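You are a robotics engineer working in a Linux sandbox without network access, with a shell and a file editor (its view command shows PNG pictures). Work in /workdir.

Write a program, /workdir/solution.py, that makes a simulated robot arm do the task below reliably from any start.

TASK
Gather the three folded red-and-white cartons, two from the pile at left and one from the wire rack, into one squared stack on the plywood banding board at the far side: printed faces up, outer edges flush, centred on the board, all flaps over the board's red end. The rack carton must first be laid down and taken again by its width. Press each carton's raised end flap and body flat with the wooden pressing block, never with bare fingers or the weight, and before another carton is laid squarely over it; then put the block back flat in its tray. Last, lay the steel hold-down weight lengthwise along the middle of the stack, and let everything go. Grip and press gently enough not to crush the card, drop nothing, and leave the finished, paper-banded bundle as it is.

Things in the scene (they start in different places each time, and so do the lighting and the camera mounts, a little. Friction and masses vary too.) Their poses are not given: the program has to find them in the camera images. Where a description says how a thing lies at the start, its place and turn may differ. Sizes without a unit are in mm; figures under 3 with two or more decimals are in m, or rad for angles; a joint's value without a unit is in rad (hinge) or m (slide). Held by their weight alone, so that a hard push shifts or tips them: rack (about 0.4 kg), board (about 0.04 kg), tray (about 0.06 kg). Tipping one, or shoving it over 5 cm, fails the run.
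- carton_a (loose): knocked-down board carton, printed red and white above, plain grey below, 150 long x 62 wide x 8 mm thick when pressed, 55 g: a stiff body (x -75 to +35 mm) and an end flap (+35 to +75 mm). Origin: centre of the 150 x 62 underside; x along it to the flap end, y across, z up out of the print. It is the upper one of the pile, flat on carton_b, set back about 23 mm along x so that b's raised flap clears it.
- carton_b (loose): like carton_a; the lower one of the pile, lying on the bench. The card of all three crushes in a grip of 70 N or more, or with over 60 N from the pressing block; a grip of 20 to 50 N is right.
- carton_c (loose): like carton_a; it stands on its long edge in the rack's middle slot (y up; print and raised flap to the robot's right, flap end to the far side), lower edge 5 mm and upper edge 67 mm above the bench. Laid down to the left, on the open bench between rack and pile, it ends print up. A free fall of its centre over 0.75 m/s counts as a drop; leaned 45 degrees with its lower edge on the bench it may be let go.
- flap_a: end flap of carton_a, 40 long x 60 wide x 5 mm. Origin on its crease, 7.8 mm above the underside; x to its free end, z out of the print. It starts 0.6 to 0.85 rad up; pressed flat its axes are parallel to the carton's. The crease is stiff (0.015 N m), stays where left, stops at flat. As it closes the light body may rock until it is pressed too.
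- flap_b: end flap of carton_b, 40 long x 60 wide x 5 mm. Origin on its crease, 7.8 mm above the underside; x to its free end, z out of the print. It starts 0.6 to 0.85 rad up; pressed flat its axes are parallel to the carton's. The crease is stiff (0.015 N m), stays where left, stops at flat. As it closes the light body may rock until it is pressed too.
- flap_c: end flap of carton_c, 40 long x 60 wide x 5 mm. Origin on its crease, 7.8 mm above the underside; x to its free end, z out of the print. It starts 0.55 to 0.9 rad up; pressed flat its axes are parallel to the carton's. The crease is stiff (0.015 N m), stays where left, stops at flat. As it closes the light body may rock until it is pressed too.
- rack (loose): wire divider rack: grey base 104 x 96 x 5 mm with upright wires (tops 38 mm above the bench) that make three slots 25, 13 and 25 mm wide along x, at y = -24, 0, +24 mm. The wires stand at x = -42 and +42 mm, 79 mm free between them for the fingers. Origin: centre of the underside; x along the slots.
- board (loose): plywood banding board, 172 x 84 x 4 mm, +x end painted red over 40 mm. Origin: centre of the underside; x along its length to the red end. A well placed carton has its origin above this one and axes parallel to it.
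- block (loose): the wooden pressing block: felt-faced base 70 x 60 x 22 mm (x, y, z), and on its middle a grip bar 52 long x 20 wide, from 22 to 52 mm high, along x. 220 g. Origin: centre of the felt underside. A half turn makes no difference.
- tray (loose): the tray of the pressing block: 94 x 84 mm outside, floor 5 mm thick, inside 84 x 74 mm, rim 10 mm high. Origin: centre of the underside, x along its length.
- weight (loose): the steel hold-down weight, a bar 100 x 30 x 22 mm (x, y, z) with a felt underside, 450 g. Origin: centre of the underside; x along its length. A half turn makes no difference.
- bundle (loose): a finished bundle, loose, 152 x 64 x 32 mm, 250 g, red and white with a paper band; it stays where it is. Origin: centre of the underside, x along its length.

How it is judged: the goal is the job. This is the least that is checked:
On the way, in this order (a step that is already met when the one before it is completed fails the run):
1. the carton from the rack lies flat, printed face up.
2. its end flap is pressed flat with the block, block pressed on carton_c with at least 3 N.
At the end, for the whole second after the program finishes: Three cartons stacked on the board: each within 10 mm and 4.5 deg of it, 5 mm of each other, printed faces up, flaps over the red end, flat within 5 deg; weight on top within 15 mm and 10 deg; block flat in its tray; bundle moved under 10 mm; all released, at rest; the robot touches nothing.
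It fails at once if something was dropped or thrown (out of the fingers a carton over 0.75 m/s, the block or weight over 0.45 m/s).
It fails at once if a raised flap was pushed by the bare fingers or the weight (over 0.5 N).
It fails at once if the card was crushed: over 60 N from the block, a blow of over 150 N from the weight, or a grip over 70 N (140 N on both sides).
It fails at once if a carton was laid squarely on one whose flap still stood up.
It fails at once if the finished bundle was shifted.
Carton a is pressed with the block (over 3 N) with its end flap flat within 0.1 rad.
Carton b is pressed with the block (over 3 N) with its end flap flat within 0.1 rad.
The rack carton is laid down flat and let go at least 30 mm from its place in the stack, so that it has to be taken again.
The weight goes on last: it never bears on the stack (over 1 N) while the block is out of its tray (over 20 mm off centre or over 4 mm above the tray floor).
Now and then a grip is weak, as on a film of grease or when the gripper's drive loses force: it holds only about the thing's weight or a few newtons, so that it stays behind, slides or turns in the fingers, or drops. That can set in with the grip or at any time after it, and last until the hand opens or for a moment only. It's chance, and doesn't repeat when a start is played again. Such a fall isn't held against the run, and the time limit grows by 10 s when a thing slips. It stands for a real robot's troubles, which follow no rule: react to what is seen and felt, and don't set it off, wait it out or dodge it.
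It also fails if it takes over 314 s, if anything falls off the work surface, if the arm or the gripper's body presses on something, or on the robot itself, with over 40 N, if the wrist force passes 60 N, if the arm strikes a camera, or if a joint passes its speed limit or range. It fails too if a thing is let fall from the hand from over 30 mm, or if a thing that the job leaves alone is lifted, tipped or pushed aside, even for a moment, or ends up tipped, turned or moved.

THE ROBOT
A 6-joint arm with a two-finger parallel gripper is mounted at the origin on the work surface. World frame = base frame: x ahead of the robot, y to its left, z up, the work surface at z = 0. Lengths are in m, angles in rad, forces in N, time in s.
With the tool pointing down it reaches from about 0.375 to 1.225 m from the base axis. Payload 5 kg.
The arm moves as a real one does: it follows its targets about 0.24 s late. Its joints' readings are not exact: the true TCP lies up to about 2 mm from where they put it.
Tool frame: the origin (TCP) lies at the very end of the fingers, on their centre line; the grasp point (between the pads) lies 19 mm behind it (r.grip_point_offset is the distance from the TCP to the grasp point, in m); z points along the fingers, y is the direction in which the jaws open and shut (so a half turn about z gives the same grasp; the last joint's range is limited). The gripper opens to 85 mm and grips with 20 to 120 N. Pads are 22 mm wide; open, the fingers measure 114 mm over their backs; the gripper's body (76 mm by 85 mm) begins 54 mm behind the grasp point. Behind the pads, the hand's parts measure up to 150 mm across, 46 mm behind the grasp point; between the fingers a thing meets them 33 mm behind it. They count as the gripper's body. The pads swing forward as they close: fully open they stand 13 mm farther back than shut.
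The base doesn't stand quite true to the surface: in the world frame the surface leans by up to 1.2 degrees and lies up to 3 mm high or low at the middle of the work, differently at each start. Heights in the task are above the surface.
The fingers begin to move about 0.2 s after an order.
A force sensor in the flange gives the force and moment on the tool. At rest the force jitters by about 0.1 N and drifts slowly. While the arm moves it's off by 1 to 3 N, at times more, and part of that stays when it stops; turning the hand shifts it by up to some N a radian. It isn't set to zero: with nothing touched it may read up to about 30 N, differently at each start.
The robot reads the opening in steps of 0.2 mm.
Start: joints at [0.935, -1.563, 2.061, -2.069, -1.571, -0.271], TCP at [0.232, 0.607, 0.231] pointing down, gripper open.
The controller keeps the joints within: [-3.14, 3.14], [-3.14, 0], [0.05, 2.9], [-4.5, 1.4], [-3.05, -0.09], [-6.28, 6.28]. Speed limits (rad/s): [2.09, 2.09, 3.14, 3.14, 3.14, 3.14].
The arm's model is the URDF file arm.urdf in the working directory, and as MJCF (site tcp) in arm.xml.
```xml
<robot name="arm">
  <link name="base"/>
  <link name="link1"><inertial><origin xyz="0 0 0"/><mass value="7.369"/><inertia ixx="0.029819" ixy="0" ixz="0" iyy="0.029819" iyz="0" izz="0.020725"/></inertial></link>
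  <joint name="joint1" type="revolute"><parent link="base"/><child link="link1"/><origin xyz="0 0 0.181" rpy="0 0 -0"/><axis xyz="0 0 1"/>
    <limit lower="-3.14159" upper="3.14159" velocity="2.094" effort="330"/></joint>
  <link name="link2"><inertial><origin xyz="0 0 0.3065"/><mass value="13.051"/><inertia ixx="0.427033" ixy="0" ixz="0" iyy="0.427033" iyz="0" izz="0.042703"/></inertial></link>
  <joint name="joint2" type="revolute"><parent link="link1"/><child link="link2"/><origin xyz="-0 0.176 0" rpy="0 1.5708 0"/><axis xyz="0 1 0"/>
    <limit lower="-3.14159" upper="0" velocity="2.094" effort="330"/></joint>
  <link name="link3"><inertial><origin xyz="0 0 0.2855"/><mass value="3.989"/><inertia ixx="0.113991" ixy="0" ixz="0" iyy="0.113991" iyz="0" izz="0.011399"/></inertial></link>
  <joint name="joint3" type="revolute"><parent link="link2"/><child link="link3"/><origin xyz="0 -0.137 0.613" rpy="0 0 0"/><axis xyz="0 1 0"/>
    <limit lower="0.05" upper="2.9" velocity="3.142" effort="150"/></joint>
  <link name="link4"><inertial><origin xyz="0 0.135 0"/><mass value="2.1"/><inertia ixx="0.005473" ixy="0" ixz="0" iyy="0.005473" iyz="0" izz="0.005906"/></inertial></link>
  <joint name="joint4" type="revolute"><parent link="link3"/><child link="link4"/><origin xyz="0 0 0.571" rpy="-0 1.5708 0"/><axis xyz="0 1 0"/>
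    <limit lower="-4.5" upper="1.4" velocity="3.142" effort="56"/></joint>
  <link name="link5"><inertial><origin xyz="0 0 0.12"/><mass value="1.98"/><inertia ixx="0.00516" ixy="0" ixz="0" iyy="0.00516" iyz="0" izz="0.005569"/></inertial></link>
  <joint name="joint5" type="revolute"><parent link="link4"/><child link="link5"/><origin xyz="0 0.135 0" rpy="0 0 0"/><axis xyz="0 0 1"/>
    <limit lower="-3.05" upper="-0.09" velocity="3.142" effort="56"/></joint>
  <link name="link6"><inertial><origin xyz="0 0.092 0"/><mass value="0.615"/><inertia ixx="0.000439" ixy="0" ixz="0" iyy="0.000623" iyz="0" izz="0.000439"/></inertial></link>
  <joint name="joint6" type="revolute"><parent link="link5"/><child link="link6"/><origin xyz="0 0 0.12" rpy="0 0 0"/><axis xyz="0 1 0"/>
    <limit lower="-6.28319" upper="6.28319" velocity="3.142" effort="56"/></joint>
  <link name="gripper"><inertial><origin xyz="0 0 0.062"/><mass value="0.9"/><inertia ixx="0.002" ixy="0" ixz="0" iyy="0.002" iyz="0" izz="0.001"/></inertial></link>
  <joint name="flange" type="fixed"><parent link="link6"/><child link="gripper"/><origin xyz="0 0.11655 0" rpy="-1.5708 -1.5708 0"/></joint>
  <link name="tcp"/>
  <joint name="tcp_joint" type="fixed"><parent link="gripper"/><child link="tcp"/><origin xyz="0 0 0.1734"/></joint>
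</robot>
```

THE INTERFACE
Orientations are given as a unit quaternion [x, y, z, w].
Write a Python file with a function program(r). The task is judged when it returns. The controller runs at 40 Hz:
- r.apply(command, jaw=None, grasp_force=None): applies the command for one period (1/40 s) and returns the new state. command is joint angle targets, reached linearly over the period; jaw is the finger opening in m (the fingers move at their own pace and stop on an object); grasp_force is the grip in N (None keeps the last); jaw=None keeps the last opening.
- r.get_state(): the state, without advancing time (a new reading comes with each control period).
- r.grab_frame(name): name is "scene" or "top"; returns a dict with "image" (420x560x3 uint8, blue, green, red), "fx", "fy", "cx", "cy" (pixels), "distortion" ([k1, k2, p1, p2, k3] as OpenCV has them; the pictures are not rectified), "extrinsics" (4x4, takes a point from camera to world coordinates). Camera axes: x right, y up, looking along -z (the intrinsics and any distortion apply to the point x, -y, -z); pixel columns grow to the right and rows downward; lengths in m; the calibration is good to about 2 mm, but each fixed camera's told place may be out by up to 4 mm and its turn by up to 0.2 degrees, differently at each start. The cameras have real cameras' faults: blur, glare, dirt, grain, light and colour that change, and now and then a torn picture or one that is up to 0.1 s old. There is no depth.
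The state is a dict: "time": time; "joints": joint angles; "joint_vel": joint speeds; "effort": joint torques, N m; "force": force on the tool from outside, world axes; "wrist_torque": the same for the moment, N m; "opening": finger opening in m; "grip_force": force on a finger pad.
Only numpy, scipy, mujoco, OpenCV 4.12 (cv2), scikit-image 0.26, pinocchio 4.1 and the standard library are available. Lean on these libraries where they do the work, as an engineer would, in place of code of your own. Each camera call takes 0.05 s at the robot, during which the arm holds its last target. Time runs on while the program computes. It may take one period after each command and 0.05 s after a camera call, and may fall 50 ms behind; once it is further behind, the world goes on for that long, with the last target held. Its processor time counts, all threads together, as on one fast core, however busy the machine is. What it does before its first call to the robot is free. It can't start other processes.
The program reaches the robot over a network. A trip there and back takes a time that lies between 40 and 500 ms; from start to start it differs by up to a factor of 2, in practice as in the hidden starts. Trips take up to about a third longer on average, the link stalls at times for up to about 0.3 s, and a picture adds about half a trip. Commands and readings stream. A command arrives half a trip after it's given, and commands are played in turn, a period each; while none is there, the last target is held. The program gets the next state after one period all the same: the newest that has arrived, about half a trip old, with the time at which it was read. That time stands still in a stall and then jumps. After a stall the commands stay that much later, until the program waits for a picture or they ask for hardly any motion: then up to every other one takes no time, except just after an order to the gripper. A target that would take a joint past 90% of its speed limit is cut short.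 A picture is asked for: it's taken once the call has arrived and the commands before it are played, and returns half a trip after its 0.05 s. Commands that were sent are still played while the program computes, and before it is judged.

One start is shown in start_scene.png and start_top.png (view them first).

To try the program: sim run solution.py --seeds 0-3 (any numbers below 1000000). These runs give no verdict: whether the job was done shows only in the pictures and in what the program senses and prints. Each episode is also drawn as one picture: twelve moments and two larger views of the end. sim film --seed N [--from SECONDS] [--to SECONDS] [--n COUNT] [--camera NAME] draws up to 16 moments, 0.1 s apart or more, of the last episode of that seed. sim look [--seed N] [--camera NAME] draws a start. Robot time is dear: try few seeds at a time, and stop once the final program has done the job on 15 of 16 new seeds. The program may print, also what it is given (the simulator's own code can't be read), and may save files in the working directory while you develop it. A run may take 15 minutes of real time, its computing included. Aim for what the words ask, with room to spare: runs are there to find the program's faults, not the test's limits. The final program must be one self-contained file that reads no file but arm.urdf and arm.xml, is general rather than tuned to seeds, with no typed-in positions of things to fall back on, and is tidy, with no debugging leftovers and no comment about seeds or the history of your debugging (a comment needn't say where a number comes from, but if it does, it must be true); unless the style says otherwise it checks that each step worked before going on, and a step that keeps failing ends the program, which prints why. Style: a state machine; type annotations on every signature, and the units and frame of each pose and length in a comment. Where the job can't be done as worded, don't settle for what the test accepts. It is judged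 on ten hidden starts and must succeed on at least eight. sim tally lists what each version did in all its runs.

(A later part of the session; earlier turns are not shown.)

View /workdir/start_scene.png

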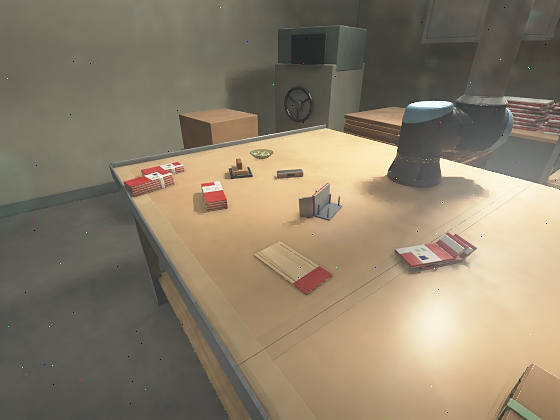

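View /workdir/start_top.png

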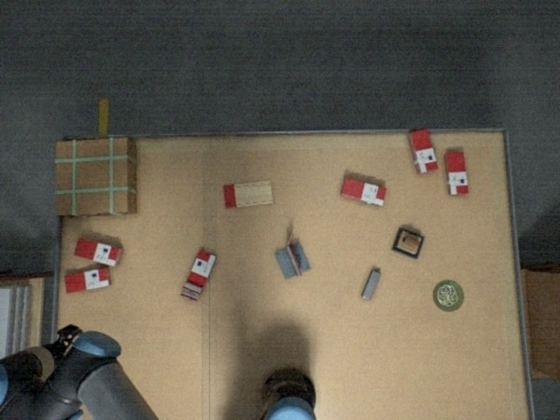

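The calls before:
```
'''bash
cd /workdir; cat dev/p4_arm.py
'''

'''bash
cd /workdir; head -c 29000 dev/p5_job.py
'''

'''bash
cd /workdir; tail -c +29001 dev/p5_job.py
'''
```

```text

# --------------------------------------------------------------------------------------- arm

PERIOD = 1 / 40       # s
GRIP = 22.0           # N
JAW_SPEED = 0.07      # m/s
INNER_RADIUS = 0.39   # m from the base axis; the hand travels outside it
TRAVEL_HEIGHT = 0.10  # m, of the empty hand: above everything on the bench
GIVE = 0.087 * MM     # m that the target sinks per N of contact force, at 1 m; goes with reach squared
BUMP = 35.0           # N of unexpected force that stops a move


def hand_pose(xy: Sequence[float], z: float, yaw: float, pitch: float = 0.0, roll: float = 0.0) -> Array:
    """The TCP's x, y, z (m) and the hand's yaw, pitch, roll (rad), in the bench frame.

    With all angles zero the fingers point down and the jaws open along y."""
    return np.array([xy[0], xy[1], z, yaw, pitch, roll])


def hand_axes(pose: Array) -> Array:
    """Rotation from the tool frame to the bench frame."""
    return Rotation.from_euler("ZYX", pose[3:] + [0, 0, np.pi]).as_matrix()


def raised(pose: Array, z: float) -> Array:
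    """The same hand pose at height z (m)."""
    return hand_pose(pose, z, *pose[3:])


def pad_retreat(opening: float) -> float:
    """How far (m) the fingertips stand behind the TCP at an opening (m); they swing on links."""
    link, shut = 0.0575, -0.0057
    return float(np.sqrt(link ** 2 - shut ** 2) - np.sqrt(link ** 2 - (shut + opening / 2) ** 2))


class Arm:
    """Streams hand poses (see hand_pose) to the robot and watches its force and grip."""

    def __init__(self, r: Any, calibration: Calibration) -> None:
        self.r, self.calibration = r, calibration
        self.model = mujoco.MjModel.from_xml_path("arm.xml")
        self.data = mujoco.MjData(self.model)
        self.state = r.get_state()
        self.joints = np.array(self.state["joints"])  # the last target
        place, axes = self.forward(self.joints)
        self.pose = hand_pose(place, place[2], np.arctan2(axes[1, 0], axes[0, 0]))  # the last target
        self.jaw = float(min(self.state["opening"], 0.085))
        self.gripped_width: float | None = None  # m, while something is in the fingers
        self.lifting = False
        self.forces: deque[Array] = deque([np.array(self.state["force"])], maxlen=12)
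        self.force_before = self.usual_force()  # N, world axes, as the last move began

    def rebase(self) -> None:
        """Express the last target afresh, after the calibration has changed."""
        place = self.calibration.to_bench(self.forward(self.joints)[0]) - self.calibration.hand_shift
        self.pose = np.r_[place, self.pose[3:]]

    def forward(self, joints: Array) -> tuple[Array, Array]:
        """TCP place (m) and axes in the world frame."""
        self.data.qpos[:] = joints
        mujoco.mj_kinematics(self.model, self.data)
        return self.data.site_xpos[0].copy(), self.data.site_xmat[0].reshape(3, 3).copy()

    def inverse(self, pose: Array) -> Array:
        """The joint angles, next to the last target, that give a hand pose."""
        place = self.calibration.to_world(pose[:3] + self.calibration.hand_shift)
        axes = self.calibration.axes @ hand_axes(pose)
        joints, jacobian = self.joints.copy(), np.zeros((6, 6))
        for _ in range(30):
            here, facing = self.forward(joints)
            error = np.r_[place - here, Rotation.from_matrix(axes @ facing.T).as_rotvec()]
            if np.abs(error).max() < 1e-5:
                return joints
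            mujoco.mj_comPos(self.model, self.data)
            mujoco.mj_jacSite(self.model, self.data, jacobian[:3], jacobian[3:], 0)
            change = np.linalg.solve(jacobian, error)
            joints += change * min(1.0, 0.4 / np.abs(change).max())
        raise GiveUp("a pose is out of the arm's reach")

    def skeleton(self, pose: Array) -> Array:
        """Points (m, world frame) along the arm from the elbow to the TCP, at a hand pose."""
        tcp, _ = self.forward(self.inverse(pose))
        joints = np.vstack([self.data.xpos[3:], tcp])
        return np.concatenate([np.linspace(a, b, 8) for a, b in zip(joints, joints[1:])])

    def felt_place(self) -> Array:
        """The TCP (m, bench frame) by the newest joint readings."""
        return self.calibration.to_bench(self.forward(self.state["joints"])[0]) - self.calibration.hand_shift

    def usual_force(self) -> Array:
        """The force (N, world axes) of the last few readings."""
        return np.median(self.forces, axis=0)

    def step(self, pose: Array) -> None:
        self.pose, self.joints = pose, self.inverse(pose)
        self.state = self.r.apply(self.joints, self.jaw, GRIP)
        self.forces.append(np.array(self.state["force"]))
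        if self.gripped_width is not None and self.state["opening"] < self.gripped_width - 2.8 * MM:
            self.gripped_width, self.lifting = None, False
            self.halt()
            raise StepFailed("the thing slipped out of the fingers")
        if self.lifting and self.state["grip_force"] < 0.3 * GRIP:
            raise StepFailed("the grip went weak")

    def wait(self, done: Callable[[], bool], limit: float) -> bool:
        """Hold still until `done`, for at most `limit` (s)."""
        for _ in range(round(limit / PERIOD)):
            if done():
                return True
            self.step(self.pose)
        return done()

    def pause(self, duration: float) -> None:
        self.wait(lambda: False, duration)

    def settle(self, within: float = 0.3 * MM) -> None:
        self.wait(lambda: bool(np.linalg.norm(self.felt_place() - self.pose[:3]) < within), 1.5)

    def move(self, *legs: Array, speed: float = 0.3) -> None:
        """Run through legs, each a pose or a row of poses, at a mean speed (m/s); corners blend."""
        start, total, clock, last = self.pose, 0.0, [], 0.0
        for leg in legs:
            path = np.vstack([start, leg])
            steps = np.abs(np.diff(path, axis=0))
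            length = np.linalg.norm(steps[:, :3], axis=1)
            swing = steps[:, 3:].sum() + abs(np.ptp(np.arctan2(path[:, 1], path[:, 0])))
            duration = max(length.sum() / speed, swing / 1.3, np.sqrt(length.sum() / (0.4 * speed)), 0.1)
            begin = total - 0.3 * min(last, duration)
            along = np.r_[0, np.cumsum(length + 1e-9)]
            clock.append((begin, duration, along / along[-1], path - start))
            start, total, last = path[-1], begin + duration, duration
        times = np.arange(1, np.ceil(total / PERIOD) + 1) * PERIOD
        poses = np.tile(self.pose, (len(times), 1))
        for begin, duration, along, path in clock:
            share = np.clip((times - begin) / duration, 0, 1)
            share = share ** 3 * (10 - 15 * share + 6 * share ** 2)
            poses += np.transpose([np.interp(share, along, column) for column in path.T])
        radius = np.linalg.norm(poses[:, :2], axis=1, keepdims=True)
        poses[:, :2] *= np.maximum(min(INNER_RADIUS, radius[0, 0], radius[-1, 0]) / radius, 1)
        self.force_before = self.usual_force()
        for pose in poses:
            self.step(pose)
            if np.linalg.norm(self.forces[-1] - self.force_before) > BUMP and pose[2] < self.felt_place()[2] + 0.1 * MM:
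                self.step(np.r_[self.felt_place() + [0, 0, 2 * MM], pose[3:]])
                raise StepFailed("the hand bumped into something")

    def lift(self, height: float, speed: float) -> None:
        """Raise what is gripped until the TCP is at a height (m), and check that it came along."""
        self.lifting = True
        try:
            self.move(raised(self.pose, height), speed=speed)
            self.settle(8 * MM)
        finally:
            self.lifting = False

    def touch(self, rest: Array, beyond: float, force: float, bound: float = 42.0) -> float | None:
        """Sink towards a hand pose, and up to `beyond` (m) below it, until `force` (N) pushes back.

        Returns the TCP's height (m) at the contact, or None if there was none. The arm is stiff
        and its readings are late, so the target only ever leads the last height that was felt to be
        free by what would press with about `bound` (N), and by less close to the pose."""
        give = GIVE * self.pose[:2] @ self.pose[:2]
        lead, gentle = min(bound * give, 2 * MM), min(28 * give, 0.7 * MM)
        start, lowest = self.pose, rest[2] - beyond
        self.settle(lead)
        usual = self.usual_force()[2]
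        for _ in range(round(40 / PERIOD)):
            height, push = self.felt_place()[2], self.forces[-1][2]
            if push - usual > force or push - self.force_before[2] > force + 6:  # or the last move touched
                self.step(raised(self.pose, height + 0.15 * MM))
                return float(height)
            if height < lowest + 0.15 * MM:
                break
            z = min(max(height - lead, rest[2] + 0.2 * MM), height - gentle)
            z = min(max(z, self.pose[2] - 3 * lead * PERIOD, lowest), self.pose[2])
            share = np.clip((start[2] - z) / max(start[2] - rest[2], MM), 0, 1)
            self.step(raised(start + share * (rest - start), z))
        return None

    def halt(self) -> None:
        """Take back what is left of a descent."""
        self.step(raised(self.pose, max(self.pose[2], self.felt_place()[2])))

    def ramp_jaw(self, opening: float) -> None:
        while self.jaw != opening:
            stride = JAW_SPEED * PERIOD
            self.jaw = opening if abs(opening - self.jaw) < stride else self.jaw + np.copysign(stride, opening - self.jaw)
            self.step(self.pose)

    def grip(self, width: float) -> None:
        """Close on a thing `width` (m) wide, and check that it is there and firmly held."""
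        self.pause(0.3)
        self.ramp_jaw(width - 4 * MM)  # no farther, or they would close over a thing that slips out
        firm = self.wait(lambda: self.state["grip_force"] > 0.7 * GRIP
                         and self.state["opening"] < width + 2.5 * MM, 1.6)
        if not firm or self.state["opening"] < width - 2.8 * MM:
            raise StepFailed(f"no firm grip: {self.state['grip_force']:.0f} N at {self.state['opening'] / MM:.0f} mm")
        self.gripped_width = width

    def release(self, opening: float) -> None:
        """Open the fingers to `opening` (m) and wait until they are nearly there."""
        self.gripped_width = None
        self.jaw = max(self.jaw, min(self.state["opening"], opening))
        self.ramp_jaw(opening)
        if not self.wait(lambda: self.state["opening"] > opening - 6 * MM, 3.0):
            raise StepFailed("the fingers did not open")

    def nearest_yaw(self, yaw: float, turn_after: float = 0.0) -> float:
        """The handiest of the hand yaws (rad) that grip alike, given a turn still to be made."""
        options = wrap(yaw, np.pi) + np.pi * np.arange(-1, 2)
        return float(min(options, key=lambda option: abs(option - self.pose[3])
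                         + 10 * max(abs(option) - 3.6, abs(option + turn_after) - 3.6, 0)))

    def go_over(self, pose: Array, opening: float) -> None:
        """Bring the empty hand, open by `opening` (m), down to a pose along its fingers."""
        self.jaw = opening
        fingers = hand_axes(pose)[:, 2]
        above = np.r_[pose[:3] + fingers * (TRAVEL_HEIGHT - pose[2]) / fingers[2], pose[3:]]
        self.move(raised(self.pose, max(self.pose[2], TRAVEL_HEIGHT)), above)
        self.move(pose, speed=0.2)
```

```text

# ---------------------------------------------------------------------------------- planning

def clear_of(things: Iterable[Thing], points: Array, margin: Callable[[Thing], float]) -> Array:
    """Which points (... x 2, m, bench frame) keep a margin (m) from every thing."""
    return np.all([distance_to(thing, points) > margin(thing) for thing in things], axis=0)


def touch_spot(things: Sequence[Thing], wish: Array) -> Array:
    """The place (m, bench frame) nearest to a wish at which the shut fingers can reach the bench."""
    points = MAP_XY[within_reach(MAP_XY, 0.04) & clear_of(things, MAP_XY, lambda thing: 0.03 + thing.top)]
    return points[np.linalg.norm(points - wish, axis=1).argmin()]


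def lay_down_spot(things: Sequence[Thing], wish: Array) -> Array:
    """A place (m, bench frame) near a wish for the lower edge of a carton that is leaned to +y.

    It leaves room for the carton, for the leaning hand, and for the fingers that take it again."""
    points = MAP_XY[::2, ::2][within_reach(MAP_XY[::2, ::2], 0.05)]
    room = np.full(len(points), 0.04)
    for thing in things:
        for dx, dy in [(dx, dy) for dx in (-0.07, 0.0, 0.08) for dy in (-0.02, 0.03, 0.09)]:
            room = np.minimum(room, distance_to(thing, points + [dx, dy]))
        if thing.top > 0.02:
            for dx in (-0.04, 0.0, 0.04):
                room = np.minimum(room, distance_to(thing, points + [dx, 0.15]))
    return points[(room - 0.1 * np.linalg.norm(points - wish, axis=1)).argmax()]


def route(obstacles: Sequence[Thing], start: Array, goal: Array, radius: float) -> tuple[Array, float]:
    """A path (n x 2, m, bench frame) for a load of a radius (m) that keeps to the open bench where
    it can, and the height (m) of the highest thing that it passes."""
    points = MAP_XY[::2, ::2]
    cost = np.where(within_reach(points, 0.02), 1.0, 40.0)
    for thing in obstacles:
        worth = 30 if thing.kind in ("bundle", "rack") else 6
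        cost += worth * np.clip(1 - distance_to(thing, points) / (radius + 0.03), 0, 1)
    ends = [tuple(np.clip(np.round((p - MAP_LOW) / (2 * CELL)), 0, np.array(cost.shape) - 1).astype(int))
            for p in (start, goal)]
    cells, _ = route_through_array(cost, *ends)
    path = np.vstack([np.tile(start, (16, 1)), points[tuple(np.transpose(cells))][1:-1], np.tile(goal, (16, 1))])
    path = gaussian_filter1d(path, 4, axis=0, mode="nearest")
    path[[0, -1]] = start, goal
    return path, max([t.top for t in obstacles if distance_to(t, path).min() < radius + 0.01], default=0.0)


def floor_under(things: Iterable[Thing], xy: Array) -> float:
    """The height (m) of what lies at a place (m, bench frame); flaps do not count."""
    heights = [0.0]
    for thing in things:
        if distance_to(thing, xy) > 0:
            continue
        if thing.kind == "rack" and abs((xy - thing.xy) @ turn(thing.yaw)[:, 0]) < 0.036:
            heights.append(RACK_FLOOR)  # between the rows of wires
        else:
            heights.append(thing.top if thing.tilt else thing.z + SIZE[thing.kind][2])
    return max(heights)


def overlapping(thing: Thing, others: Iterable[Thing]) -> bool:
    """Whether, seen from above, a thing reaches over any other."""
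    length, width, _ = SIZE[thing.kind]
    points = thing.to_bench([[x * length, y * width, 0] for x in np.linspace(-0.5, 0.5, 5) for y in (-0.5, 0, 0.5)])
    return any(distance_to(other, points[:, :2]).min() == 0 for other in others)


def side_slot_poses(rack: Thing, carton: Thing) -> list[Thing]:
    """The ways a carton can lean in the rack's two wide slots."""
    return [Thing("carton", *rack.to_bench([x, y, 0.034]), rack.yaw, roll=np.radians(roll), flap=carton.flap)
            for x in (-0.015, 0.002, 0.02) for y, roll in ((0.03, 60), (0.02, 120), (-0.018, 60), (-0.028, 120))]


def misplacement(thing: Thing, target: Thing) -> float:
    """How far (m) the worse end of a thing is from its place, seen from above."""
    along, across = np.abs(thing.offset_from(target))
    twist = wrap(thing.yaw - target.yaw, thing.period)
    return float(np.hypot(along, across + abs(twist) * SIZE[thing.kind][0] / 2))


def hides(view: View, skeleton: Array, thing: Thing) -> bool:
    """Whether the arm, given as points (m, bench frame), comes into the line of sight of a thing."""
    rays, ray = skeleton - view.place, thing.to_bench([0, 0, 0]) - view.place
    ranges, distance = np.linalg.norm(rays, axis=1), np.linalg.norm(ray)
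    angles = np.arccos(np.clip(rays @ ray / (ranges * distance), -1, 1))
    return bool(np.any(angles < 0.075 / ranges + 0.10 / distance))


# --------------------------------------------------------------------------------------- job

@dataclass(frozen=True)
class Handle:
    """How a kind of thing is held from above; lengths in m, own frame."""
    places: tuple[float, ...]  # x of the fingers, the best first
    height: float              # of the fingertips
    width: float
    opening: float             # of the fingers before and after
    radius: float              # of the thing about the fingers
    overlap: float             # of the pads with the thing: as far as it can slide unnoticed


HANDLES = {"carton": Handle((-0.005, -0.025, -0.045), 0.0025, CARTON_WIDTH, 0.080, 0.085, 0.0055),
           "block": Handle((0.0,), 0.041, BAR_WIDTH, 0.042, 0.050, 0.011),
           "weight": Handle((0.0,), 0.011, SIZE["weight"][1], 0.052, 0.055, 0.011)}
EDGE_OVERLAP = 0.015     # m, of the pads with a standing carton
LEAN = np.radians(45)    # from upright, at which the rack carton is let go
PRESS_FORCE = 7.0        # N, at which a press ends; it overshoots to about 20 N
SQUARE = 2.0 * MM        # a carton with an end farther than this from its place is laid again,
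NEARLY_SQUARE = 4 * MM   # or than this, once it has been laid three times or time is short
TIME_IS_SHORT = 235.0    # s
MOST_FAILURES = 4        # of one step in a row
MOST_TRIES = 7           # of one step with one thing


@dataclass
class Hold:
    """A thing in the hand, or about to be."""
    thing: Thing
    origin: Thing   # where it lay
    pose: Array     # the hand pose in which it is gripped there
    along: float    # m, own frame: x of the fingers
    depth: float    # m, from its lowest point up to the TCP
    failed: bool = False


class State(Enum):
    SURVEY = auto()        # find everything in the pictures
    GAUGE = auto()         # feel for the bench
    LOOK = auto()          # check the things that were just handled
    LAY_DOWN = auto()
    STACK = auto()
    TAKE_BLOCK = auto()
    PRESS = auto()
    RETURN_BLOCK = auto()
    WEIGH_DOWN = auto()
    LET_GO = auto()        # free the hand after a failed step
    CLEAR_AWAY = auto()    # move a thing off something it should not lie on
    DONE = auto()


class Job:
    """The state machine. Each state does one step; the next follows from what is known by then."""

    board: Thing
    rack: Thing
    tray: Thing
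    block: Thing
    weight: Thing
    upper: Thing        # the pile's cartons
    lower: Thing
    rack_carton: Thing

    def __init__(self, r: Any) -> None:
        self.r = r
        self.calibration = Calibration()
        self.arm = Arm(r, self.calibration)
        self.sightings: list[Sighting] = []
        self.things: list[Thing] = []        # everything on the bench, at its believed pose
        self.homes: dict[Thing, Thing] = {}  # where the block and the weight lay at first
        self.stack: list[Thing] = []         # the cartons on the board, the lowest first
        self.pressed: set[Thing] = set()     # cartons that the block was felt to bear on
        self.flat: set[Thing] = set()        # ... and that were then seen to be flat
        self.block_in_tray = True
        self.hold: Hold | None = None
        self.unseen: list[Thing] = []        # things handled since they were last seen
        self.lost: Hold | None = None        # a hold that failed since then
        self.perched: set[Thing] = set()     # things that came to lie on others by accident
        self.placing: tuple[Thing, float, Thing] | None = None  # carton, its yaw before, target
        self.times_laid: Counter[Thing] = Counter()

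    def run(self) -> None:
        steps: dict[State, Callable[..., None]] = {
            State.SURVEY: self.survey, State.GAUGE: self.gauge, State.LOOK: self.look,
            State.LAY_DOWN: self.lay_down, State.STACK: self.put_on_stack,
            State.TAKE_BLOCK: self.take_block, State.PRESS: self.press,
            State.RETURN_BLOCK: self.return_block, State.WEIGH_DOWN: self.weigh_down,
            State.LET_GO: self.let_go, State.CLEAR_AWAY: self.clear_away}
        failures: Counter[State] = Counter()
        tries: Counter[tuple[State, Thing | None]] = Counter()
        state, subject = self.next_step()
        while state is not State.DONE:
            tries[state, subject] += 1
            if tries[state, subject] > MOST_TRIES and state not in (State.LOOK, State.LET_GO):
                raise GiveUp(f"{state.name} has not had its effect in {MOST_TRIES} tries")
            DBG(state.name, subject)
            try:
                steps[state](*([subject] if subject else []))
                failures[state] = 0
            except StepFailed as failure:
                print(f"{state.name} at {self.arm.state['time']:.0f} s: {failure}")
                failures[state] += 1
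                if failures[state] >= MOST_FAILURES:
                    raise GiveUp(f"{state.name} failed {MOST_FAILURES} times in a row: {failure}") from failure
                if self.hold:
                    self.hold.failed = True
            state, subject = self.next_step()

    def next_step(self) -> tuple[State, Thing | None]:
        """The first thing that is still to be done, and the carton or weight it concerns."""
        if not self.sightings:
            return State.SURVEY, None
        if not self.things:
            return State.GAUGE, None
        unpressed = [c for c in (self.rack_carton, self.lower, self.upper) if c not in self.pressed]
        if self.hold:  # only the block stays in the hand from one step to the next
            if self.hold.failed:
                return State.LET_GO, None
            return (State.PRESS, unpressed[0]) if unpressed else (State.RETURN_BLOCK, None)
        if self.unseen:
            return State.LOOK, None
        if self.rack_carton.roll > np.pi / 4:
            return State.LAY_DOWN, self.rack_carton
        if self.rack_carton in self.perched and self.rack_carton in unpressed:
            return State.CLEAR_AWAY, self.rack_carton
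        if not self.stack:
            return State.STACK, self.upper
        if unpressed or not self.block_in_tray:
            return State.TAKE_BLOCK, None
        for carton in (self.lower, self.rack_carton):
            if carton in self.perched:
                return State.STACK, carton
        last = self.stack[-1]
        weighed_down = distance_to(self.board, self.weight.xy) < 0.02 and self.weight.z > CARTON_THICK
        fussy = self.times_laid[last] < 3 and self.arm.state["time"] < TIME_IS_SHORT and not weighed_down
        if misplacement(last, self.place_in_stack(len(self.stack) - 1)) > (SQUARE if fussy else NEARLY_SQUARE):
            return (State.CLEAR_AWAY, self.weight) if weighed_down else (State.STACK, last)
        for carton in (self.lower, self.rack_carton):
            if carton not in self.stack:
                return State.STACK, carton
        if misplacement(self.weight, self.place_in_stack(0)) > 9 * MM or self.weight in self.perched:
            return State.WEIGH_DOWN, None
        return State.DONE, None

    def others(self, left_out: Thing) -> list[Thing]:
        return [thing for thing in self.things if thing is not left_out]

    def place_in_stack(self, level: int) -> Thing:
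        """The lowest carton goes on the board's middle, the others flush with the lowest."""
        base = self.stack[0] if level else self.board
        return Thing("carton", base.x, base.y, SIZE["board"][2] + level * CARTON_THICK, base.yaw)

    def mark_unseen(self, *things: Thing) -> None:
        self.unseen += [thing for thing in things if thing not in self.unseen]

    # -- seeing

    def take_pictures(self) -> list[View]:
        self.calibration.told = {name: photograph(self.r, name) for name in ("top", "scene")}
        return self.calibration.views()

    def survey(self) -> None:
        self.sightings = survey(self.take_pictures())
        self.calibration.set_marks(self.sightings)
        self.calibration.solve()
        self.arm.rebase()

    def gauge(self) -> None:
        """Feel for the bench at three places, then fix the things' poses with both cameras."""
        arm, calibration = self.arm, self.calibration
        rough = [pair[0] for pair in self.sightings]
        at = {thing.kind: thing.xy for thing in rough}
        wishes = [0.8 * at["pile"] + 0.2 * at["full rack"], at["board"] + [0.03, 0],
                  (at["full rack"] + at["full tray"]) / 2 - [0.1, 0]]
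        for wish in wishes[len(calibration.touches):]:
            spot = touch_spot(rough, wish)
            doubt = 3.5 * calibration.height_doubt(spot) + 1 * MM
            arm.go_over(hand_pose(spot, doubt, arm.pose[3]), 0.0)
            height = arm.touch(raised(arm.pose, -2 * doubt), 0.0, 3.0, bound=30.0)
            DBG('touch', spot * 1e3, doubt * 1e3, height and height * 1e3)
            if height is None:
                raise StepFailed("the bench was not felt")
            calibration.touches.append(calibration.to_world(np.r_[spot, height]))
            arm.move(raised(arm.pose, height + 10 * MM))
            calibration.solve()
            arm.rebase()
        arm.move(raised(arm.pose, TRAVEL_HEIGHT))
        self.fix_poses()

    def fix_poses(self) -> None:
        """Now that the cameras agree, fit each thing in both of the first pictures at once."""
        calibration = self.calibration
        views = calibration.views()
        units = [pair[0] for pair in self.sightings]
        for unit in units:
            fit(views[:1], {unit: PLANAR}, units, (0.6,))
        for unit in units:
            if unit.kind in LANDMARKS:
                rivals = [replace(unit), replace(unit)]
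                slide(views[1], rivals[1], 4)
                rest = [other for other in units if other is not unit]
                unit.take_pose(max(rivals, key=lambda rival: fit(views, {rival: PLANAR}, rest, (1.2, 0.6))))
        found = {unit.kind: unit for unit in units}
        self.board, self.weight = found["board"], found["weight"]
        self.lower, self.upper = parts(found["pile"])
        self.rack, self.rack_carton = parts(found["full rack"])
        self.tray, self.block = parts(found["full tray"])
        self.things = [self.board, self.weight, self.lower, self.upper, self.rack, self.rack_carton,
                       self.tray, self.block] + [unit for unit in units if unit.kind == "bundle"]
        DBG('units', *[u for u in units if u.kind != 'bundle'])
        fit(views, {self.upper: PLANAR + ("flap",), self.lower: PLANAR}, self.things, (0.6,))
        fit(views, {self.block: PLANAR, self.tray: PLANAR}, self.things, (0.6,))
        self.homes = {thing: replace(thing) for thing in (self.block, self.weight)}
        DBG('parts', self.upper, self.lower, self.block, self.tray, self.rack_carton)
        DBG('cal', calibration.values * 1e3)
        DBG('pic', 'start', views, self.things[:8])

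    def stand_aside(self, things: Sequence[Thing]) -> None:
        """Take the arm to the nearest place from which it hides the things from neither camera."""
        arm, views = self.arm, self.calibration.views()
        spots = [turn(bearing) @ [radius, 0] for bearing in np.arange(-1.1, 1.25, 0.1) for radius in (0.42, 0.6)]
        spots.sort(key=lambda spot: np.linalg.norm(spot - arm.pose[:2]))
        best, fewest = arm.pose, np.inf
        for spot in spots:
            pose = hand_pose(spot, 0.14, arm.pose[3])
            skeleton = self.calibration.to_bench(arm.skeleton(pose))
            if min(np.linalg.norm(skeleton - view.place, axis=1).min() for view in views) < 0.35:
                continue
            hidden = sum(hides(view, skeleton, thing) for view in views for thing in things)
            if hidden < fewest:
                best, fewest = pose, hidden
            if not hidden:
                break
        arm.move(raised(arm.pose, max(arm.pose[2], TRAVEL_HEIGHT)), best)
        arm.pause(0.2)

    def look(self) -> None:
        """See where the things that were handled have come to lie."""
        self.stand_aside(self.unseen)
        views = self.take_pictures()
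        for thing in self.unseen:
            self.locate(views, thing)
        DBG('pic', 'look', views, self.unseen)
        self.unseen, self.lost = [], None
        if misplacement(self.block, self.tray) > 14 * MM:
            self.block_in_tray = False
        if self.stack and np.linalg.norm(self.stack[-1].xy - self.board.xy) > 0.02:
            self.stack.pop()
        if self.placing:
            carton, picked_yaw, target = self.placing
            self.calibration.learn_shift(picked_yaw, target, carton)
            DBG('miss', carton.offset_from(target) * 1e3, np.degrees(wrap(carton.yaw - target.yaw)), 'shift', self.calibration.hand_shift * 1e3)
            self.arm.rebase()
            self.placing = None

    def locate(self, views: Sequence[View], thing: Thing) -> None:
        """Update a thing's pose and flap, searching for it if it is not where it should be."""
        others = self.others(thing)
        seen = replace(thing)
        if (self.lost and thing is self.lost.thing) or fit(views, {seen: PLANAR}, others) < 0.65 \
                or misplacement(seen, thing) > 15 * MM:
            seen = self.search_for(views, thing)
        if thing.kind == "carton" and thing not in self.flat and seen.roll < np.pi / 4:
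            seen.flap = flap_angle(views, seen, others)
            fit(views, {seen: PLANAR}, others, (0.6,))
            if seen.flap:
                self.pressed.discard(thing)
            elif thing in self.pressed:
                self.flat.add(thing)
        DBG('  located', seen, [round(fit([v], {seen: ()}, others, (0.6,)), 2) for v in views])
        thing.take_pose(seen)

    def search_for(self, views: Sequence[View], thing: Thing) -> Thing:
        """The pose of a thing that has stayed behind, fallen or been pushed."""
        others = self.others(thing)
        origin = self.lost.origin if self.lost and thing is self.lost.thing else thing
        unmoved = replace(origin)
        scores = {unmoved: fit(views, {unmoved: PLANAR}, others)}
        standing = origin.roll > np.pi / 4
        stayed = np.linalg.norm(thing.xy - origin.xy) < 2 * MM and misplacement(unmoved, origin) < 8 * MM
        if stayed and scores[unmoved] > 0.6 and not standing:
            return unmoved if thing.kind == "carton" else replace(origin)

        lying = replace(thing, z=0.0, pitch=0.0, roll=0.0)
        near = np.linalg.norm(MAP_XY - thing.xy, axis=-1) < 0.14
        mark = replace(lying, kind="grip bar") if thing.kind == "block" else lying  # its base is bench-coloured
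        for match in [lying, *search(views[0], mark, near, 6)]:
            guess = replace(match, kind=thing.kind, z=floor_under(others, match.xy))
            scores[guess] = fit(views, {guess: PLANAR}, others, (1.5, 0.6))
            if thing.kind == "carton" and overlapping(guess, others):
                tilted = replace(guess)
                scores[tilted] = fit(views, {tilted: PLANAR + ("z", "pitch", "roll")}, others, (2.0, 1.2, 0.6))
        for guess in side_slot_poses(self.rack, thing) if standing else []:
            scores[guess] = fit(views, {guess: PLANAR + ("roll",)}, others)
        for k in scores: DBG('  rival', k, scores[k])

        twins = [other for other in others if other.kind == thing.kind]
        rivals = [rival for rival, score in scores.items() if score > 0.55 and rival.z > -3 * MM and not any(
            misplacement(rival, twin) < 12 * MM and abs(rival.z - twin.z) < 4 * MM for twin in twins)]
        if not rivals:
            raise StepFailed(f"the {thing.kind} is not to be seen lying right side up")
        best = best_of(views, rivals, others)
        if best.tilt < 0.04 and abs(best.z - floor_under(others, best.xy)) < 2.5 * MM:
            best = replace(best, z=floor_under(others, best.xy), pitch=0.0, roll=0.0)
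        if best.z or best.tilt or (thing.kind != "carton" and overlapping(best, others)):
            self.perched.add(thing)
        else:
            self.perched.discard(thing)
        return best

    # -- handling

    def take_hold(self, thing: Thing, pose: Array, along: float, depth: float, opening: float, width: float) -> None:
        """Grip a thing `width` (m) wide in a hand pose; see Hold for the lengths."""
        self.hold = Hold(thing, replace(thing), pose, along, depth)
        self.mark_unseen(thing)
        if thing in self.perched:  # its height is only seen, so feel the way down
            self.arm.go_over(raised(pose, pose[2] + (6 * MM if thing.kind == "carton" else 14 * MM)), opening)
            if self.arm.touch(pose, 0.0, 3.0, bound=35.0) is not None:
                swing = pad_retreat(opening) - pad_retreat(width)
                self.arm.move(raised(self.arm.pose, self.arm.pose[2] + swing + 1 * MM))
        else:
            self.arm.go_over(pose, opening)
        self.hold.depth += self.arm.pose[2] - pose[2]
        self.arm.grip(width)

    def pick(self, thing: Thing, goal_yaw: float) -> None:
        """Grip a lying thing across its width; it is to be turned to `goal_yaw` (rad)."""
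        handle = HANDLES[thing.kind]

        def shortfall(along: float) -> float:
            """How much higher (m) than usual the fingertips must stay, for what lies under them."""
            tips = thing.to_bench([[along + dx, side * dy / 2, handle.height] for dx in (-0.011, 0.011)
                                   for side in (-1, 1) for dy in (handle.width + 0.004, handle.opening + 0.016)])
            return max(0.0, *(floor_under(self.others(thing), tip[:2]) + 1 * MM - tip[2] for tip in tips))

        along = min(handle.places, key=shortfall)
        depth = handle.height + min(shortfall(along), 3 * MM) - pad_retreat(handle.width)
        yaw = self.arm.nearest_yaw(thing.yaw, wrap(goal_yaw - thing.yaw, thing.period))
        facing = round(np.cos(yaw - thing.yaw))
        tcp = thing.to_bench([along, 0, depth])
        pose = hand_pose(tcp, tcp[2], yaw, facing * thing.pitch, facing * thing.roll)
        self.take_hold(thing, pose, along, depth, handle.opening, handle.width)

    def hand_at(self, place: Thing) -> Array:
        """The hand pose that has the held thing level at a place."""
        hold, yaw = self.hold, self.arm.pose[3]
        wanted = place.yaw + hold.pose[3] - hold.origin.yaw
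        return hand_pose(place.to_bench([hold.along, 0, 0]), place.z + hold.depth,
                         yaw + wrap(wanted - yaw, hold.thing.period))

    def carry(self, goal: Array) -> None:
        """Take the held thing to a hand pose, low and by way of the open bench."""
        arm, hold = self.arm, self.hold
        path, highest = route(self.others(hold.thing), arm.pose[:2], goal[:2], HANDLES[hold.thing.kind].radius)
        height = max(highest + 12 * MM + hold.depth, goal[2] + 3 * MM, arm.pose[2] + 8 * MM)
        share = np.r_[0, np.cumsum(np.linalg.norm(np.diff(path, axis=0), axis=1) + 1e-9)]
        yaws = np.interp(share / share[-1], [0, 1], [arm.pose[3], goal[3]])
        arm.lift(height, 0.2)
        if arm.pose[4:].any():
            arm.move(hand_pose(arm.pose, height, arm.pose[3]))
        arm.move(np.array([hand_pose(xy, height, yaw) for xy, yaw in zip(path, yaws)]), speed=0.17)
        arm.move(goal, speed=0.06)

    def lower_onto(self, place: Thing) -> float:
        """Carry the held thing over a place and lower it until it is felt to rest.

        The way down is felt for as far as the thing may have slid in the fingers. Returns how far
        (m) above the place it rests."""
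        kind, rest = self.hold.thing.kind, self.hand_at(place)
        self.carry(raised(rest, rest[2] + HANDLES[kind].overlap + 0.5 * MM))
        height = self.arm.touch(rest, 3 * MM, 3.0)
        DBG('  set down', height and (height - rest[2]) * 1e3)
        if height is None:
            raise StepFailed(f"the {kind} was not felt to come to rest")
        return height - rest[2]

    def leave_at(self, place: Thing) -> None:
        """Open the hand on a thing that rests at a place."""
        thing = self.hold.thing
        self.arm.release(HANDLES[thing.kind].opening)
        thing.take_pose(replace(place, kind=thing.kind, flap=thing.flap))
        self.perched.discard(thing)
        self.hold = None

    def let_go(self) -> None:
        """After a failed step: lower whatever is still held, open the hand and draw it back."""
        arm, hold = self.arm, self.hold
        thing, here = hold.thing, arm.felt_place()
        moved = np.linalg.norm(arm.pose[:2] - hold.pose[:2]) > 2 * MM
        if moved:
            thing.x, thing.y = here[:2]
            thing.yaw = wrap(hold.origin.yaw + arm.pose[3] - hold.pose[3])
        if arm.gripped_width is not None:
            rest = floor_under(self.others(thing), thing.xy) + hold.depth if moved else hold.pose[2]
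            arm.move(raised(arm.pose, min(arm.pose[2], rest + EDGE_OVERLAP)), speed=0.03)
            arm.touch(raised(arm.pose, rest), 0.0, 3.0)
        arm.release(min(arm.jaw + 0.022, HANDLES[thing.kind].opening))
        self.hold, self.lost, self.placing = None, hold, None
        arm.move(raised(arm.pose, max(arm.pose[2], TRAVEL_HEIGHT)), speed=0.15)
        arm.move(hand_pose(arm.pose, arm.pose[2], arm.pose[3]))

    def open_bench(self, carton: Thing) -> Thing:
        """Where the rack carton is to lie, between rack and pile, flap end to the far side."""
        half = np.array([0, CARTON_WIDTH / 2])
        edge = lay_down_spot(self.others(carton), (self.rack.xy + self.lower.xy) / 2 - half)
        return Thing("carton", *(edge + half), flap=carton.flap)

    # -- the steps of the job

    def lay_down(self, carton: Thing) -> None:
        """Draw the standing carton out by its thickness, lean it on the bench and ease it down."""
        arm, place = self.arm, self.open_bench(carton)
        # Leaning, it rests on the edge between its underside and its lower long side.
        length, half = CARTON_WIDTH - EDGE_OVERLAP, CARTON_THICK / 2
        out = length * np.sin(LEAN) - half * np.cos(LEAN)
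        up = length * np.cos(LEAN) + half * np.sin(LEAN)
        along = float(np.clip(self.rack.offset_from(carton)[0] + 0.01, -0.04, 0.0))  # between the wires
        leaning = hand_pose(place.xy + [along, out - CARTON_WIDTH / 2], up, 0.0, roll=-LEAN)

        tips = carton.to_bench([along, CARTON_WIDTH / 2 - EDGE_OVERLAP, half])
        pose = hand_pose(tips, tips[2], wrap(carton.yaw), carton.pitch, carton.roll - np.pi / 2)
        self.take_hold(carton, pose, along, up, 0.034, CARTON_THICK)
        arm.lift(self.rack.top + 8 * MM + length, 0.08)
        arm.move(raised(leaning, max(self.rack.top, self.upper.top) + 8 * MM + length), speed=0.2)
        arm.move(raised(leaning, up + EDGE_OVERLAP * np.cos(LEAN) + 1 * MM), speed=0.1)
        height = arm.touch(raised(leaning, up + 1 * MM), 6 * MM, 2.0, bound=70.0)  # a leaning card is soft
        DBG('  lean', height and (height - up) * 1e3)
        if height is None:
            raise StepFailed("the carton's edge was not felt to reach the bench")
        arm.release(0.022)
        # As the hand draws off, the carton's upper edge slides down the lower finger.
        arm.move(hand_pose(arm.pose[:2] + [0, 0.035], *arm.pose[2:]), speed=0.03)
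        carton.take_pose(place)
        self.perched.discard(carton)
        self.hold = None
        away = arm.pose[:2] + [0, 0.01]
        arm.move(hand_pose(away, 0.095, *arm.pose[3:]), hand_pose(away, 0.13, 0.0))

    def put_on_stack(self, carton: Thing) -> None:
        """Lay a carton on top of the stack, or square up the one that is there."""
        if carton in self.stack:
            self.stack.remove(carton)
        target, picked_yaw = self.place_in_stack(len(self.stack)), carton.yaw
        if carton is self.upper and not self.times_laid[carton]:
            self.mark_unseen(self.lower)
        self.pick(carton, target.yaw)
        self.lower_onto(target)
        self.leave_at(target)
        self.stack.append(carton)
        self.times_laid[carton] += 1
        self.placing = carton, picked_yaw, target

    def take_block(self) -> None:
        self.block_in_tray = False
        self.pick(self.block, self.rack_carton.yaw)

    def press(self, carton: Thing) -> None:
        """Fold the flap down with the block, which follows the arc of its edge, then press the
```

```text
 body."""
        arm, hold = self.arm, self.hold

        def over(x: float, z: float) -> Array:
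            """The hand pose with the middle of the block's felt at x, z (m) in the carton's own frame."""
            return self.hand_at(Thing("block", *carton.to_bench([x, 0, z]), yaw=carton.yaw))

        def bear_down(x: float, part: str) -> None:
            height = arm.touch(over(x, CARTON_THICK), 3 * MM, PRESS_FORCE)
            DBG('  press', part, height and (height - hold.depth - carton.z - CARTON_THICK) * 1e3)
            if height is None:
                raise StepFailed(f"the block did not bear on the {part}")
            hold.depth = height - carton.z - CARTON_THICK

        self.mark_unseen(carton)
        last_angle = np.arcsin((HANDLES["block"].overlap + 1 * MM) / FLAP_LENGTH)  # the rest is felt
        arc = [over(CREASE[0] + FLAP_LENGTH * np.cos(angle) - 0.030, CREASE[2] + FLAP_LENGTH * np.sin(angle))
               for angle in np.linspace(1.1, last_angle, 10)]
        self.carry(arc[0])
        arm.move(np.array(arc), speed=0.03)
        bear_down(0.045, "flap")
        carton.flap = 0.0
        arm.move(over(0.045, CARTON_THICK + 3.5 * MM), over(-0.036, CARTON_THICK + 3.5 * MM), speed=0.12)
        bear_down(-0.036, "body")
        self.pressed.add(carton)

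    def return_block(self) -> None:
        """Put the block back as it lay. If it meets the rim, it sits off centre in the fingers."""
        home = self.homes[self.block]
        rim = SIZE["tray"][2] - TRAY_FLOOR
        for shift in (0.0, 8 * MM, -8 * MM):
            if self.lower_onto(Thing("block", *home.to_bench([shift, 0, 0]), home.yaw)) < rim / 2:
                self.leave_at(home)
                self.block_in_tray = True
                return
        raise StepFailed("the block does not go down into its tray")

    def weigh_down(self) -> None:
        place = self.place_in_stack(len(self.stack))
        self.mark_unseen(self.weight, self.stack[-1])
        self.pick(self.weight, place.yaw)
        self.lower_onto(place)
        self.leave_at(place)

    def clear_away(self, thing: Thing) -> None:
        """Put the rack carton on the open bench, or the weight back where it lay."""
        place = self.homes.get(thing) or self.open_bench(thing)
        self.pick(thing, place.yaw)
        self.lower_onto(place)
        self.leave_at(place)


def program(r: Any) -> None:
    try:
        Job(r).run()
        print("Done: the cartons are pressed, stacked and weighed down.")
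    except GiveUp as reason:
        print(f"Stopped: {reason}")
```

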